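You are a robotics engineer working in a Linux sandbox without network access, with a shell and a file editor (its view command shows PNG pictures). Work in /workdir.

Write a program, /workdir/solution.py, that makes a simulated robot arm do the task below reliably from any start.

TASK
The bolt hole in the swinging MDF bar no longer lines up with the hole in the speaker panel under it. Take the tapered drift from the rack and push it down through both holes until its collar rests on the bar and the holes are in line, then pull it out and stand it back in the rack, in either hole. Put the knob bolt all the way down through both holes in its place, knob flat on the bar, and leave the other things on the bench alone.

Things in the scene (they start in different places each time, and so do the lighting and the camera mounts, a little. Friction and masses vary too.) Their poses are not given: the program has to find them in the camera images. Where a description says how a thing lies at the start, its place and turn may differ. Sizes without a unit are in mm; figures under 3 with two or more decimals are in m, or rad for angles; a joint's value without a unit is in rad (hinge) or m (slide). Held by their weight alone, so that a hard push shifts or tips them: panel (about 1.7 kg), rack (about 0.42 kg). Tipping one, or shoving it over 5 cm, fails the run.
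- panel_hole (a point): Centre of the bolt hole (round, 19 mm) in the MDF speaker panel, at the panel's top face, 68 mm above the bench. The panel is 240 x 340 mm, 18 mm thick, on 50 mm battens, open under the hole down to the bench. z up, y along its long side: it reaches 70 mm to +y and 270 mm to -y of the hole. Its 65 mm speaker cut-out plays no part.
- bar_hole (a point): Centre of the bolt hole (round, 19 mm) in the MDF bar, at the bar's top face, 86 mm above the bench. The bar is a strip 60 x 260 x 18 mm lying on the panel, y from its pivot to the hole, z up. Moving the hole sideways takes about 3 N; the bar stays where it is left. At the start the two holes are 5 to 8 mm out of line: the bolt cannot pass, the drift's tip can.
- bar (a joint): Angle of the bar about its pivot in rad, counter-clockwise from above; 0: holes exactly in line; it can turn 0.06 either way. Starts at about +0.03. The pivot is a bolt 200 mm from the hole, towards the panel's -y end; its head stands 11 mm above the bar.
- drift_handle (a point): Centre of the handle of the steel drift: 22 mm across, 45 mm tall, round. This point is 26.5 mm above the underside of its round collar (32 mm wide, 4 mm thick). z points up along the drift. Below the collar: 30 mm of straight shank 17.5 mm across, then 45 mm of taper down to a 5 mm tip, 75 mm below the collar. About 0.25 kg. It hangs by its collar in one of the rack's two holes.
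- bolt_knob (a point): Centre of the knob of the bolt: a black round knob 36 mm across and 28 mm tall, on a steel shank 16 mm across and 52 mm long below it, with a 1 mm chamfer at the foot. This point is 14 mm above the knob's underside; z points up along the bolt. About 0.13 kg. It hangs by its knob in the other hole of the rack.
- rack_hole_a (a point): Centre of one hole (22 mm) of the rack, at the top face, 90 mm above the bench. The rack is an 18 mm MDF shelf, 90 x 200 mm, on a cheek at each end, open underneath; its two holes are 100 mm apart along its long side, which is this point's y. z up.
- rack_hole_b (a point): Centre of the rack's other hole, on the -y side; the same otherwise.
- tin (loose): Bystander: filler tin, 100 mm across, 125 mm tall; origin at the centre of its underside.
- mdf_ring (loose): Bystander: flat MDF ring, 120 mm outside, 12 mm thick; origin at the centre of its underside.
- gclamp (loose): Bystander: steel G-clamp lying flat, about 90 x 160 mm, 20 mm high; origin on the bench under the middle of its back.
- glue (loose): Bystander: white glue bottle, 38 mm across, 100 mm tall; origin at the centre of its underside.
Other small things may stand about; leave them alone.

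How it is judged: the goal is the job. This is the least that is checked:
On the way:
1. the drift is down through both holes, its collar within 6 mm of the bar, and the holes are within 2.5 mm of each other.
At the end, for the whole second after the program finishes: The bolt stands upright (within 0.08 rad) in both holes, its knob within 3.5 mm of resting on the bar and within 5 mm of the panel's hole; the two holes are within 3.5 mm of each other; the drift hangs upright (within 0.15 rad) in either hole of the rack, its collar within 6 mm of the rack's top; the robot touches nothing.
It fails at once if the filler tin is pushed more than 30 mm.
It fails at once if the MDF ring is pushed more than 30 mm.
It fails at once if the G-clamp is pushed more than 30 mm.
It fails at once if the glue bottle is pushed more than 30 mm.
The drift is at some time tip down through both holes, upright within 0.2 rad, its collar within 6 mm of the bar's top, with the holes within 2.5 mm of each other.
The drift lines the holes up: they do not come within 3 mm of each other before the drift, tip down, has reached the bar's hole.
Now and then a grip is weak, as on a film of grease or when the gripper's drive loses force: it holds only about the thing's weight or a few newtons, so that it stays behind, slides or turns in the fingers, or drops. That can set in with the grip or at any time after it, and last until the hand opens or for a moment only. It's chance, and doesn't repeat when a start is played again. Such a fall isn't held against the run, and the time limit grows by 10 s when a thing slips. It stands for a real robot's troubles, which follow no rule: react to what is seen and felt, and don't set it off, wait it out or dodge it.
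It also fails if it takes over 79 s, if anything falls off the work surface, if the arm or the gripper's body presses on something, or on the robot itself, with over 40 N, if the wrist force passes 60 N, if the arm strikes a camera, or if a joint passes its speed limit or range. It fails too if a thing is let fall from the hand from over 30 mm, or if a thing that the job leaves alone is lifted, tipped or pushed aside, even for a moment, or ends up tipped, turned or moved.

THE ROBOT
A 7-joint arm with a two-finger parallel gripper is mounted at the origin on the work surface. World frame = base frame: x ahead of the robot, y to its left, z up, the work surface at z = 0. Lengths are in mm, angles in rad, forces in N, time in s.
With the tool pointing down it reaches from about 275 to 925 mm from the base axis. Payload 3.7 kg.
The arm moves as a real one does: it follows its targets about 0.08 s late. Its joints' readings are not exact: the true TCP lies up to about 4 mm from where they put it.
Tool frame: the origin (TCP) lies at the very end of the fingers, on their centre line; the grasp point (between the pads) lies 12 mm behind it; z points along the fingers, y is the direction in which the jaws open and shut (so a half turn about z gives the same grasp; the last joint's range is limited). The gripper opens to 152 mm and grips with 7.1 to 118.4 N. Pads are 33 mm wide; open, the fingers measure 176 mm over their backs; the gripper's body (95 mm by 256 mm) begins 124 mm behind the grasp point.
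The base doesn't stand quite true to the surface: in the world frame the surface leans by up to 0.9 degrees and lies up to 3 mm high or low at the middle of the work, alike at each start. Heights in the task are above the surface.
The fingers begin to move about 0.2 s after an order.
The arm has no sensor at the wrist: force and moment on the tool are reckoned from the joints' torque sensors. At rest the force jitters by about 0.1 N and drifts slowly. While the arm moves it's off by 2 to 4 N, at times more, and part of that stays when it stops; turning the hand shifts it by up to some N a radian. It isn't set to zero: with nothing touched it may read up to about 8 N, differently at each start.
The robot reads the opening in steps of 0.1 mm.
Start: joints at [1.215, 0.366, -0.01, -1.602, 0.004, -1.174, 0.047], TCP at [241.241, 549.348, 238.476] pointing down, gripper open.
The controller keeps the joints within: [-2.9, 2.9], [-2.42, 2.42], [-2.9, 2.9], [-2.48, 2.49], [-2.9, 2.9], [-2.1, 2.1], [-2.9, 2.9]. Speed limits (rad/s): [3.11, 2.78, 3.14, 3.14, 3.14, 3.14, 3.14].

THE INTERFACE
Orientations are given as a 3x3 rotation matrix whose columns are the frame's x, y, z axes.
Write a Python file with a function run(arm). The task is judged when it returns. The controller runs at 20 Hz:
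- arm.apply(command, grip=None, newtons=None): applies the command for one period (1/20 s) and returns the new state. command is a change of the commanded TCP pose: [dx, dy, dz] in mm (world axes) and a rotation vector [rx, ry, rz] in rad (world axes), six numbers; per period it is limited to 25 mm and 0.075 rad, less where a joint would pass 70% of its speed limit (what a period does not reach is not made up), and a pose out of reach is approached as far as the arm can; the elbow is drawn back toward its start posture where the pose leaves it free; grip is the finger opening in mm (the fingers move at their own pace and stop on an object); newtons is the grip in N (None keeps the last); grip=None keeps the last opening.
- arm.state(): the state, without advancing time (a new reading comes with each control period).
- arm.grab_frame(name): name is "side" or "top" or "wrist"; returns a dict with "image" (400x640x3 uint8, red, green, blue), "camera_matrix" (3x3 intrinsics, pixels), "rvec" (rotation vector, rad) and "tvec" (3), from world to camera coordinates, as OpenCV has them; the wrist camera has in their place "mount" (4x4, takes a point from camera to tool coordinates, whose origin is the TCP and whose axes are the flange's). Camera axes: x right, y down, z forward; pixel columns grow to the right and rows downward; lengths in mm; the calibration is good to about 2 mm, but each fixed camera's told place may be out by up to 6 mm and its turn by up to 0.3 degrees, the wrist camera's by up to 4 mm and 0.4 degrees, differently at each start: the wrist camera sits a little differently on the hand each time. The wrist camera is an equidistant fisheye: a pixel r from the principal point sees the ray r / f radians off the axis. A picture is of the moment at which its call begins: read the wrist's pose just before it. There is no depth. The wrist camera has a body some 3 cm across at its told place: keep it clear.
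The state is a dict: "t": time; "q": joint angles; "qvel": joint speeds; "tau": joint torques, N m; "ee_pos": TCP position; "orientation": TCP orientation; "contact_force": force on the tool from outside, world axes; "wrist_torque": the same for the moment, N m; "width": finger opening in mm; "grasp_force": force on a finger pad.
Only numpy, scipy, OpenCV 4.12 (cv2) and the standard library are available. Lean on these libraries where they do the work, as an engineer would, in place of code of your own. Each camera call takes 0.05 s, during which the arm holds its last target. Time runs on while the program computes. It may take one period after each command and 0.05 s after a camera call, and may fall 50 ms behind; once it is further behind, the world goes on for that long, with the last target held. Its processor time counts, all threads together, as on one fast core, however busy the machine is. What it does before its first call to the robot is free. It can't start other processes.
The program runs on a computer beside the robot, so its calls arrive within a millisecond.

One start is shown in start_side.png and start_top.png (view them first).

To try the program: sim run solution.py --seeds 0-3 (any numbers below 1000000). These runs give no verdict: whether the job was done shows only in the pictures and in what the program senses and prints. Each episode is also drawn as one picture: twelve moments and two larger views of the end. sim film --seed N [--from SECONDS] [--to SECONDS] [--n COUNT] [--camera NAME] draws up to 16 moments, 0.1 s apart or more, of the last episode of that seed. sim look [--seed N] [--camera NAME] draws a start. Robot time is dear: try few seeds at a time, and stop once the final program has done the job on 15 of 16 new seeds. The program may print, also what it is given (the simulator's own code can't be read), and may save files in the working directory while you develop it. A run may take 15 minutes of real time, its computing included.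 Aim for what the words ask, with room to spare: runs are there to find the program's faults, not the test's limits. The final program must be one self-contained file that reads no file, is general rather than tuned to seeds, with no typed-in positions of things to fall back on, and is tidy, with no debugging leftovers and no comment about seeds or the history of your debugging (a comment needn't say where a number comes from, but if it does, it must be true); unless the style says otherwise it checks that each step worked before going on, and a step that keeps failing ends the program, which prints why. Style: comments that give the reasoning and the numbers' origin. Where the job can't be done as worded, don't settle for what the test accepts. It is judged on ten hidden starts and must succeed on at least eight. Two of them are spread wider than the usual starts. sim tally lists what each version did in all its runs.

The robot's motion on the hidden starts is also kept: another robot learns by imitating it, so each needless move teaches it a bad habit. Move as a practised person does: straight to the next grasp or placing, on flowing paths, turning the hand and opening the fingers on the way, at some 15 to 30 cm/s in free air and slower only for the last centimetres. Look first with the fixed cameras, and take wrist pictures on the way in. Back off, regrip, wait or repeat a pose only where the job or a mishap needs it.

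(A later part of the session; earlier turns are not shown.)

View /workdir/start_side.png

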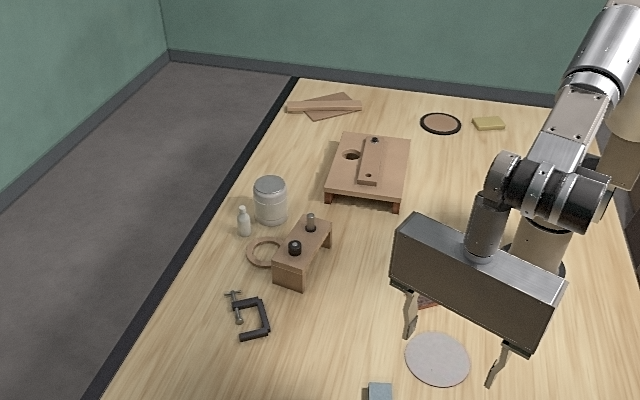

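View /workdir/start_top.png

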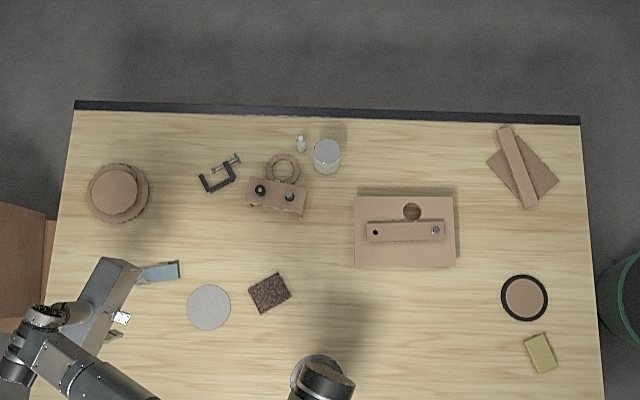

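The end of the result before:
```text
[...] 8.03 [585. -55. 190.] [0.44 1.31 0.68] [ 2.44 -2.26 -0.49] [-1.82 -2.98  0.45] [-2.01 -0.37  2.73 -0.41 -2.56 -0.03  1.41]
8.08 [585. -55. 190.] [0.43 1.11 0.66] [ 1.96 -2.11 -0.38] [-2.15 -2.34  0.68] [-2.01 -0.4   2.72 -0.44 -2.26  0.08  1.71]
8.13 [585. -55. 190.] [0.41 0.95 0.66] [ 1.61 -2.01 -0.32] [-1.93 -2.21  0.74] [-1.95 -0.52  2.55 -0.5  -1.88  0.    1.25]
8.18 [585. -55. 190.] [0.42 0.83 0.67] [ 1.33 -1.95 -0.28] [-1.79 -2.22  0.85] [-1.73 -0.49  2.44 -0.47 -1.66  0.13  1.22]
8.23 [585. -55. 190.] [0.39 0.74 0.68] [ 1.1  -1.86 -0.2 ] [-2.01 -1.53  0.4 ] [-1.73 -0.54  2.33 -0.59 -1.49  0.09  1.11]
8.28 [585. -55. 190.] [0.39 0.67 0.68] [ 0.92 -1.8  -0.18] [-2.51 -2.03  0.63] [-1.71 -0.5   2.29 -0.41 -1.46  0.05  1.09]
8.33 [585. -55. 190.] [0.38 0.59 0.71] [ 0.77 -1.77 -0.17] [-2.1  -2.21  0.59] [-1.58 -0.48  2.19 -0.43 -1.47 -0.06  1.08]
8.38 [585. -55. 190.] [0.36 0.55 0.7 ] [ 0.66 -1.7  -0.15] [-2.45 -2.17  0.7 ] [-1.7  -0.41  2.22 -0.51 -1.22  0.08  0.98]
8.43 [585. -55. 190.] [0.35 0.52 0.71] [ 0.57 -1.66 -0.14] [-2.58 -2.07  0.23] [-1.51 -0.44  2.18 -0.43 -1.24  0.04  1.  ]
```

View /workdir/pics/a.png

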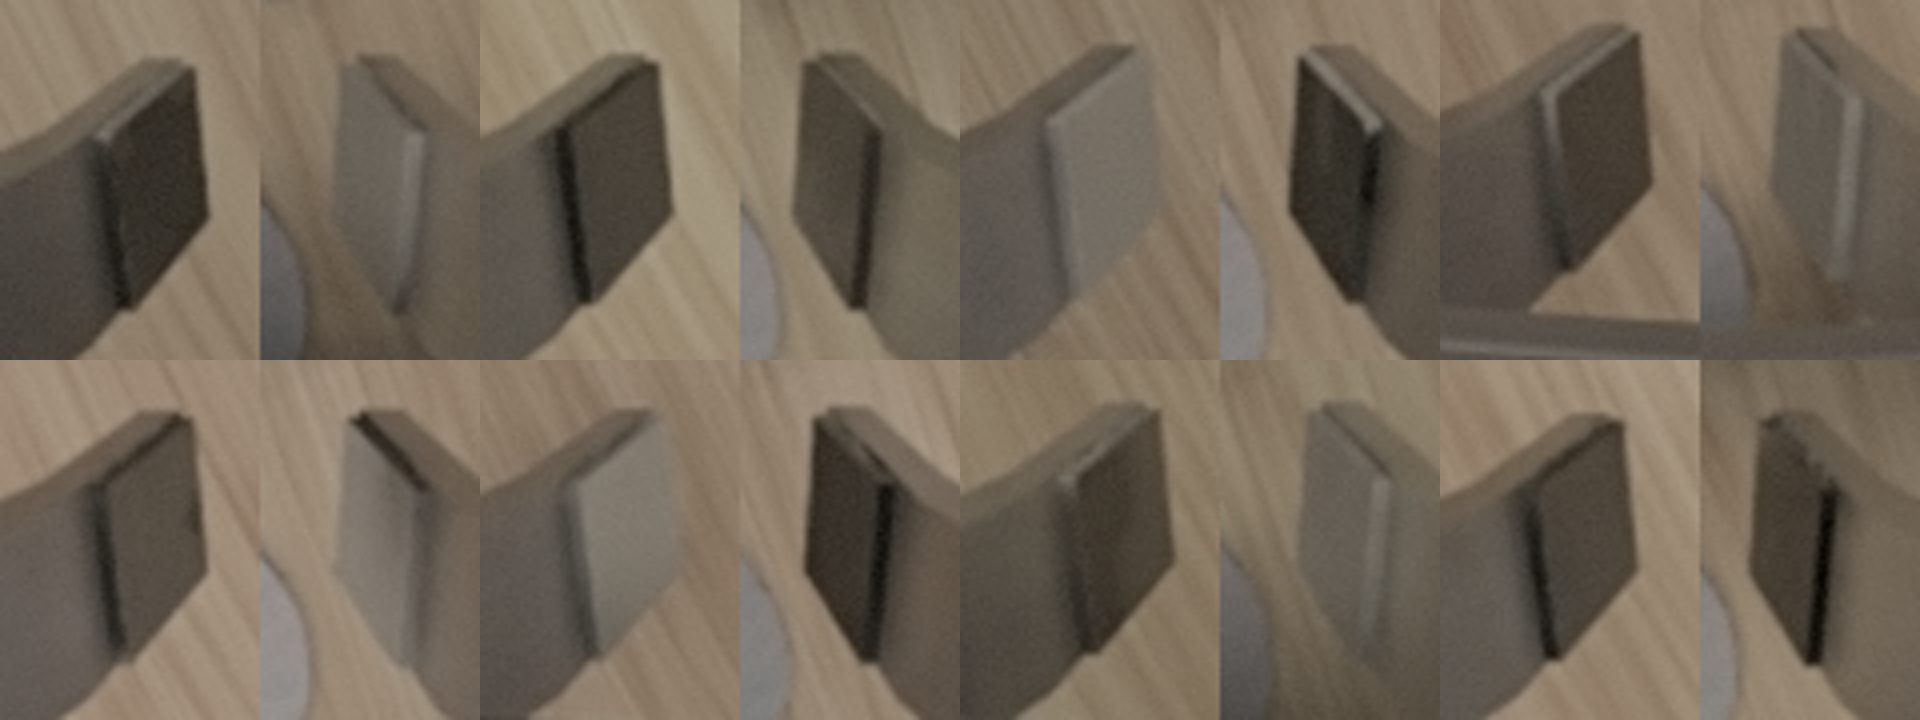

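```bash
cd /workdir; cat > dev/p1.py <<'E'
import pickle,cv2,numpy as np,time
from scipy.optimize import least_squares
from scipy.spatial.transform import Rotation as Rot
np.set_printoptions(precision=2,suppress=True,linewidth=200)
def proj(K,M,P):
    c=(P-M[:3,3])@M[:3,:3]; r=np.hypot(c[...,0],c[...,1])+1e-9
    return K[:2,2]+K[0,0]*c[...,:2]*(np.arctan2(r,c[...,2])/r)[...,None]
ims=[]
for i in (0,1,5,7):
    f=pickle.load(open(f'data/s{i}.pkl','rb'))['wrist'];im=cv2.resize(f['image'][...,::-1],None,fx=8,fy=8,interpolation=cv2.INTER_CUBIC)
    for s in(-1,1):
        P=np.array([[16.5,s*76.2,0],[-16.5,s*76.2,0],[-16.5,s*76.2,-40],[16.5,s*76.2,-40],[16.5,s*76.2,0],[16.5,s*88.2,0]])
        cv2.polylines(im,[((proj(f['camera_matrix'],f['mount'],P)+.5)*8).astype('i4')],False,(0,255,0))
    ims.append(np.hstack([im[205*8:295*8,155*8:215*8],im[205*8:295*8,385*8:440*8]]))
cv2.imwrite('pics/a.png',np.vstack([np.hstack(ims[:2]),np.hstack(ims[2:])]))
E
python3 dev/p1.py
```

View /workdir/pics/a.png

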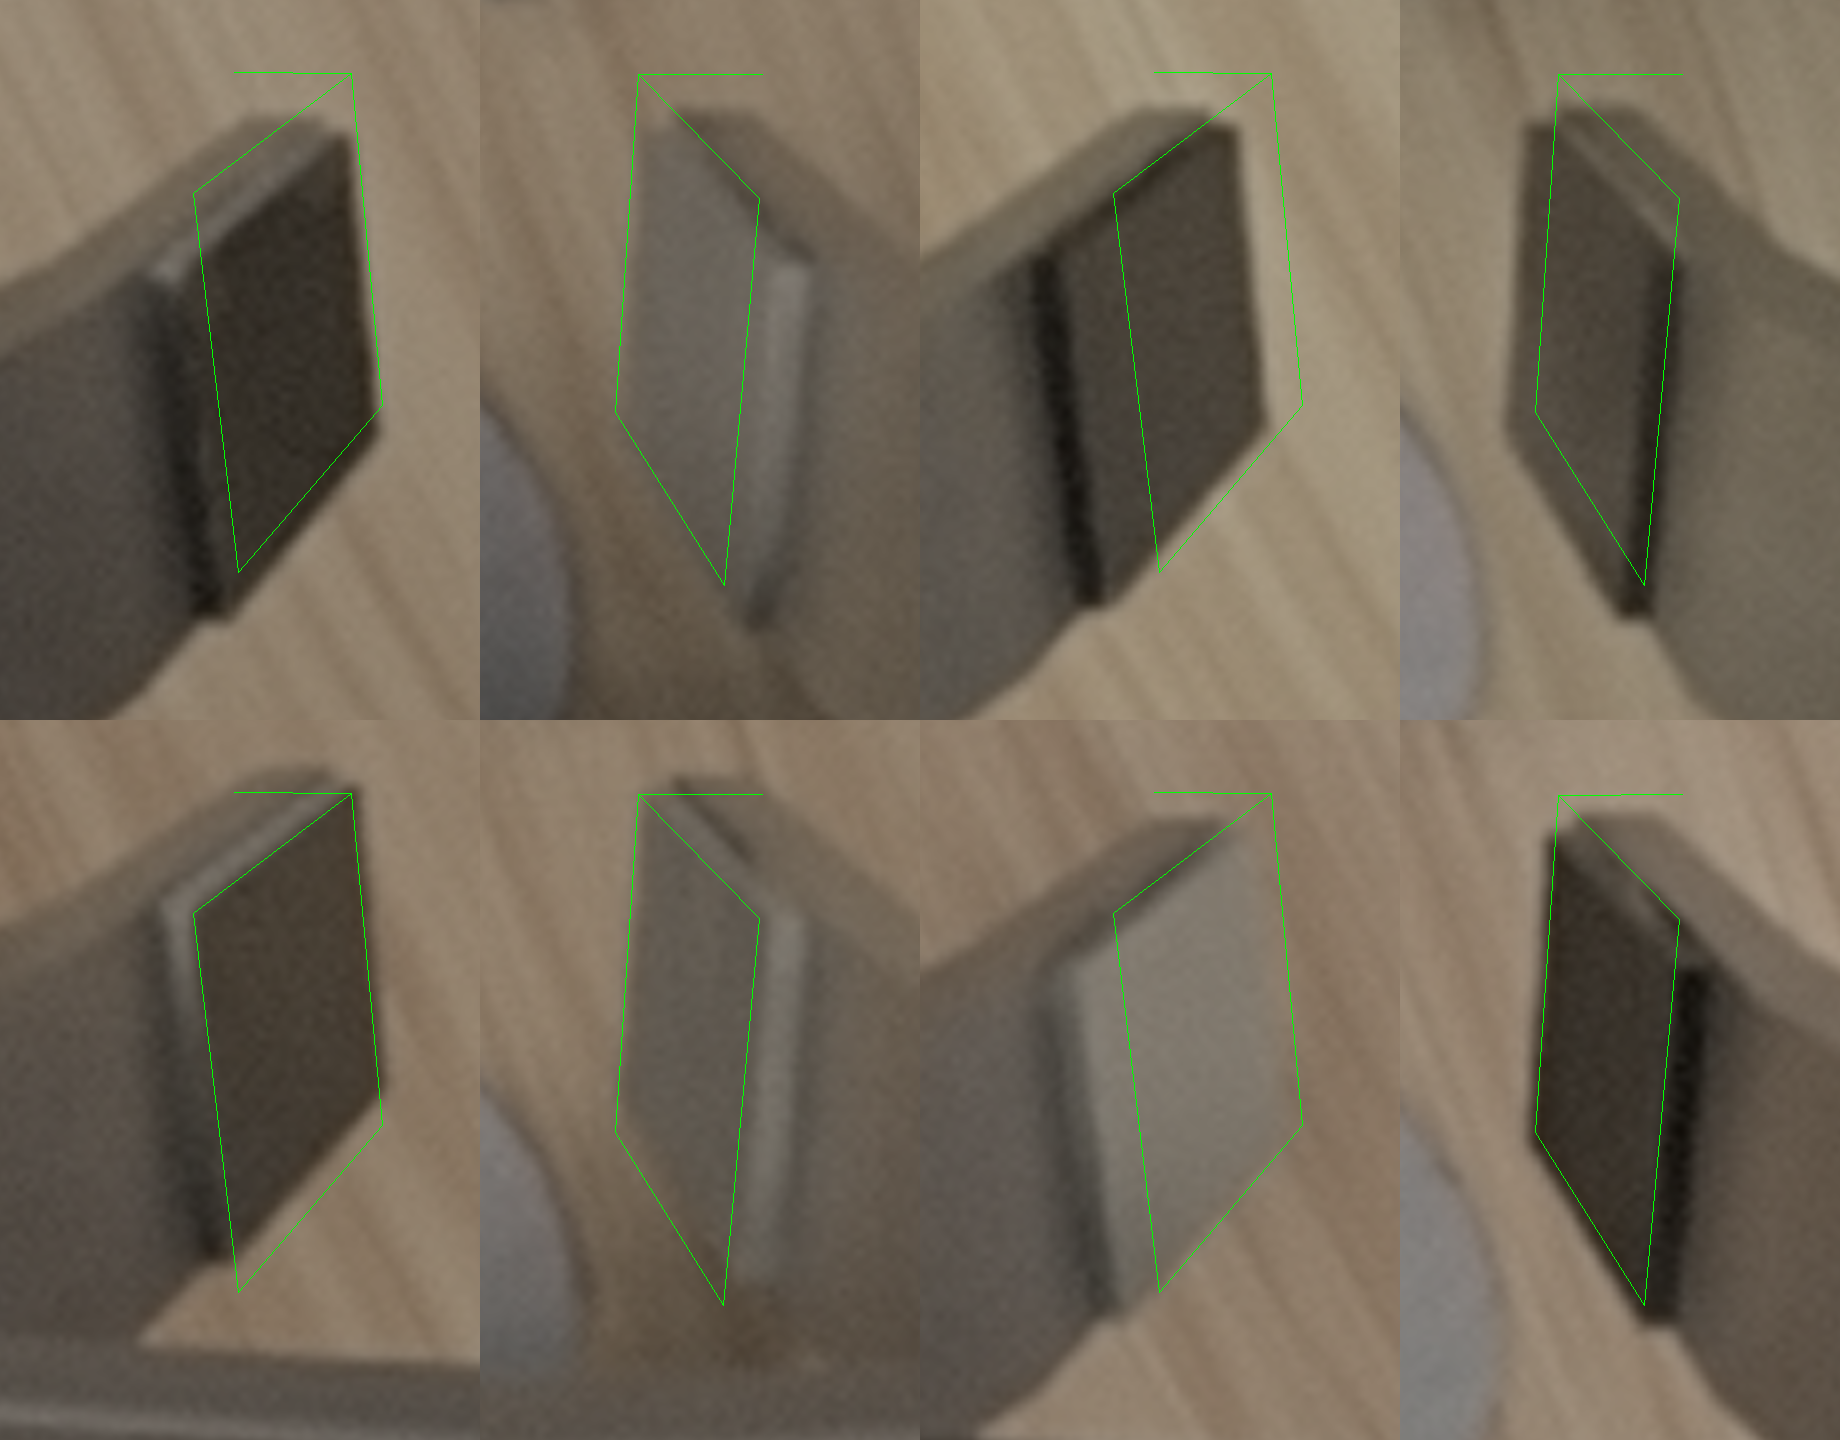

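```bash
cd /workdir; cat > dev/vis.py <<'E'
import pickle,cv2,numpy as np,time
from scipy.optimize import least_squares
from scipy.spatial.transform import Rotation as Rot
np.set_printoptions(precision=2,suppress=True,linewidth=200)
cv2.setNumThreads(1)
def proj(K,M,P):
    c=(P-M[:3,3])@M[:3,:3]; r=np.hypot(c[...,0],c[...,1])+1e-9
    return K[:2,2]+K[0,0]*c[...,:2]*(np.arctan2(r,c[...,2])/r)[...,None]
LUT=np.sqrt(np.arange(256,dtype='f4')+8)
def tones(im):
    return cv2.GaussianBlur(cv2.transform(cv2.LUT(im,LUT),np.float32([[1/3,1/3,1/3],[1.5,0,-1.5]])),(5,5),.7)
def sample(t,p):
    p=p.astype('f4');return cv2.remap(t,p[...,0],p[...,1],cv2.INTER_CUBIC)
def normals(pr,P,T):
    p=pr(P);d=pr(P+.1*T)-p;d/=np.linalg.norm(d,axis=1,keepdims=True)
    return p,np.c_[d[:,1],-d[:,0]]
def best_shift(t,p,n,reach,cap=.6):
    lo=np.floor(p.min(0)).astype(int)-reach-1;size=np.ceil(p.max(0)).astype(int)+reach+2-lo
    c=cv2.warpAffine(t,np.float32([[1,0,-lo[0]],[0,1,-lo[1]]]),tuple(size),borderMode=cv2.BORDER_REPLICATE)
    gx,gy=cv2.Sobel(c,-1,1,0,scale=1/8),cv2.Sobel(c,-1,0,1,scale=1/8)
    sc=0
    for (u,v),(a,b) in zip(np.rint(p).astype(int)-lo,n.astype('f4')):
        w=np.s_[v-reach:v+reach+1,u-reach:u+reach+1]
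        g=gx[w]*a+gy[w]*b
        sc=sc+np.tanh(np.hypot(g[...,0],g[...,1])/cap)
    v,u=np.unravel_index(sc.argmax(),sc.shape)
    return np.array([u-reach,v-reach]),sc.max()/len(p)
def edges(t,p,n,reach):
    s=np.arange(-reach-.75,reach+.76,.25)
    v=sample(t,p[:,None]+s[:,None]*n[:,None])
    g=np.linalg.norm(v[:,4:]-v[:,:-4],axis=2);s=s[2:-2]
    k=g.argmax(1);i=np.arange(len(p));ok=(k>0)&(k<len(s)-1);k=k.clip(1,len(s)-2)
    a,b,c=g[i,k-1],g[i,k],g[i,k+1]
    off=s[k]+.125*((a-c)/np.minimum(a-2*b+c,-1e-6)).clip(-1,1)
    return p+off[:,None]*n,ok*np.clip((b-.1)/.4,0,1)
def seg(a,b,n):
    a,b=np.array(a,float),np.array(b,float)
    return a+np.linspace(0,1,n)[:,None]*(b-a),np.tile((b-a)/np.linalg.norm(b-a),(n,1))
def join(*parts): return np.vstack([p for p,_ in parts]),np.vstack([t for _,t in parts])
def draw(im,pts,box,k=8):
    x0,y0,x1,y1=box
    o=cv2.resize(im[y0:y1,x0:x1,::-1],None,fx=k,fy=k,interpolation=cv2.INTER_CUBIC)
    for col,ps in pts:
        for p in ps:cv2.circle(o,tuple(np.rint((p+.5-[x0,y0])*k-.5).astype(int)),1,col,-1)
    return o
E
cat > dev/p2.py <<'E'
from vis import *
F=[pickle.load(open(f'data/s{i}.pkl','rb')) for i in range(12)]
def model(g,w):
    xf,xr0,xr1,xf1,yb=g; parts=[]
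    for s in(-1,1):
        y=s*w/2
        parts+=[seg([11,y,0],[-11,y,0],12),seg([-xr0,y,-5],[-xr1,y,-36],12),seg([xf,y+s*4,0],[xf,y+s*8,0],4),seg([xf,y+s*yb,-5],[xf1,y+s*yb,-25],8)]
    return join(*parts)
def mount(M,x):
    M=M.copy();M[:3,3]+=x[:3];M[:3,:3]=Rot.from_rotvec([0,0,x[3]/100]).as_matrix()@M[:3,:3];return M
g=np.array([14.5,15.5,15.5,14.5,11.5]);X=np.zeros((12,4));T=[tones(f['wrist']['image']) for f in F]
for it in range(4):
    E=[]
    for f,t,x in zip(F,T,X):
        w=f['wrist'];pr=lambda P:proj(w['camera_matrix'],mount(w['mount'],x),P)
        p,n=normals(pr,*model(g,f['s']['width']))
        if it==0:
            sh,q=best_shift(t,p,n,10,.3);p=p+sh;print(sh,q)
        E.append((*edges(t,p,n,2.5 if it<2 else 1.5),n))
    def res(v):
        r=[]
        for f,(e,wt,n),x in zip(F,E,v[5:].reshape(-1,4)):
            w=f['wrist'];r+=[wt*((proj(w['camera_matrix'],mount(w['mount'],x),model([*v[:4],11.5],f['s']['width'])[0])-e)*n).sum(1)/.25,x/[8,8,8,2]]
        return np.concatenate(r)
    s=least_squares(res,np.r_[g,X.ravel()],loss='soft_l1');g=s.x[:5];X=s.x[5:].reshape(-1,4);print(g,np.median(abs(s.fun))*.25)
print(X,X.mean(0),X.std(0))
ims=[]
for i in (0,1,5,7):
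    w=F[i]['wrist'];pts=[((0,255,0),proj(w['camera_matrix'],mount(w['mount'],X[i]),model(g,152.4)[0])),((0,0,255),E[i][0][E[i][1]>0])]
    ims.append(np.hstack([draw(w['image'],pts,(155,205,215,295)),draw(w['image'],pts,(385,205,440,295))]))
cv2.imwrite('pics/a.png',np.vstack([np.hstack(ims[:2]),np.hstack(ims[2:])]))
E
python3 dev/p2.py
```

View /workdir/pics/a.png

```text
[0 3] 0.8346735
[-4  3] 0.97571915
[1 4] 0.9130904
[-1  0] 0.82898
[-1 -1] 0.9034939
[ 0 -4] 0.84911245
[1 2] 0.8702797
[-1  1] 0.855449
[-2  2] 0.9012909
[1 0] 0.8106727
[-4  3] 0.9233872
[1 4] 0.95326805
[13.66 17.82 17.83 12.97 22.2 ] 0.13053205843697518
[ 14.63  17.1   17.07  27.61 102.9 ] 0.08086800606054277
[ 14.51  17.21  17.21 -38.96  32.36] 0.07472957526205372
[ 14.5   17.23  17.24 301.41  32.36] 0.08356739982664627
[[ 1.24  0.37  1.97  0.56]
 [ 0.8   3.46  1.65  0.27]
 [ 1.94 -0.99  0.05 -0.4 ]
 [-0.98  0.5   2.39  0.09]
 [-1.65  0.88 -2.25  0.44]
 [-3.72 -0.86 -0.94 -0.43]
 [-0.34 -0.37  3.71  0.27]
 [-0.37  1.31  1.65  0.3 ]
 [ 0.27  0.86  1.6  -0.49]
 [-1.23 -1.22  1.38  0.04]
 [ 1.18  3.69 -1.12  0.46]
 [ 2.22 -1.57 -0.62 -0.22]] [-0.05  0.51  0.79  0.07] [1.62 1.63 1.67 0.36]
```

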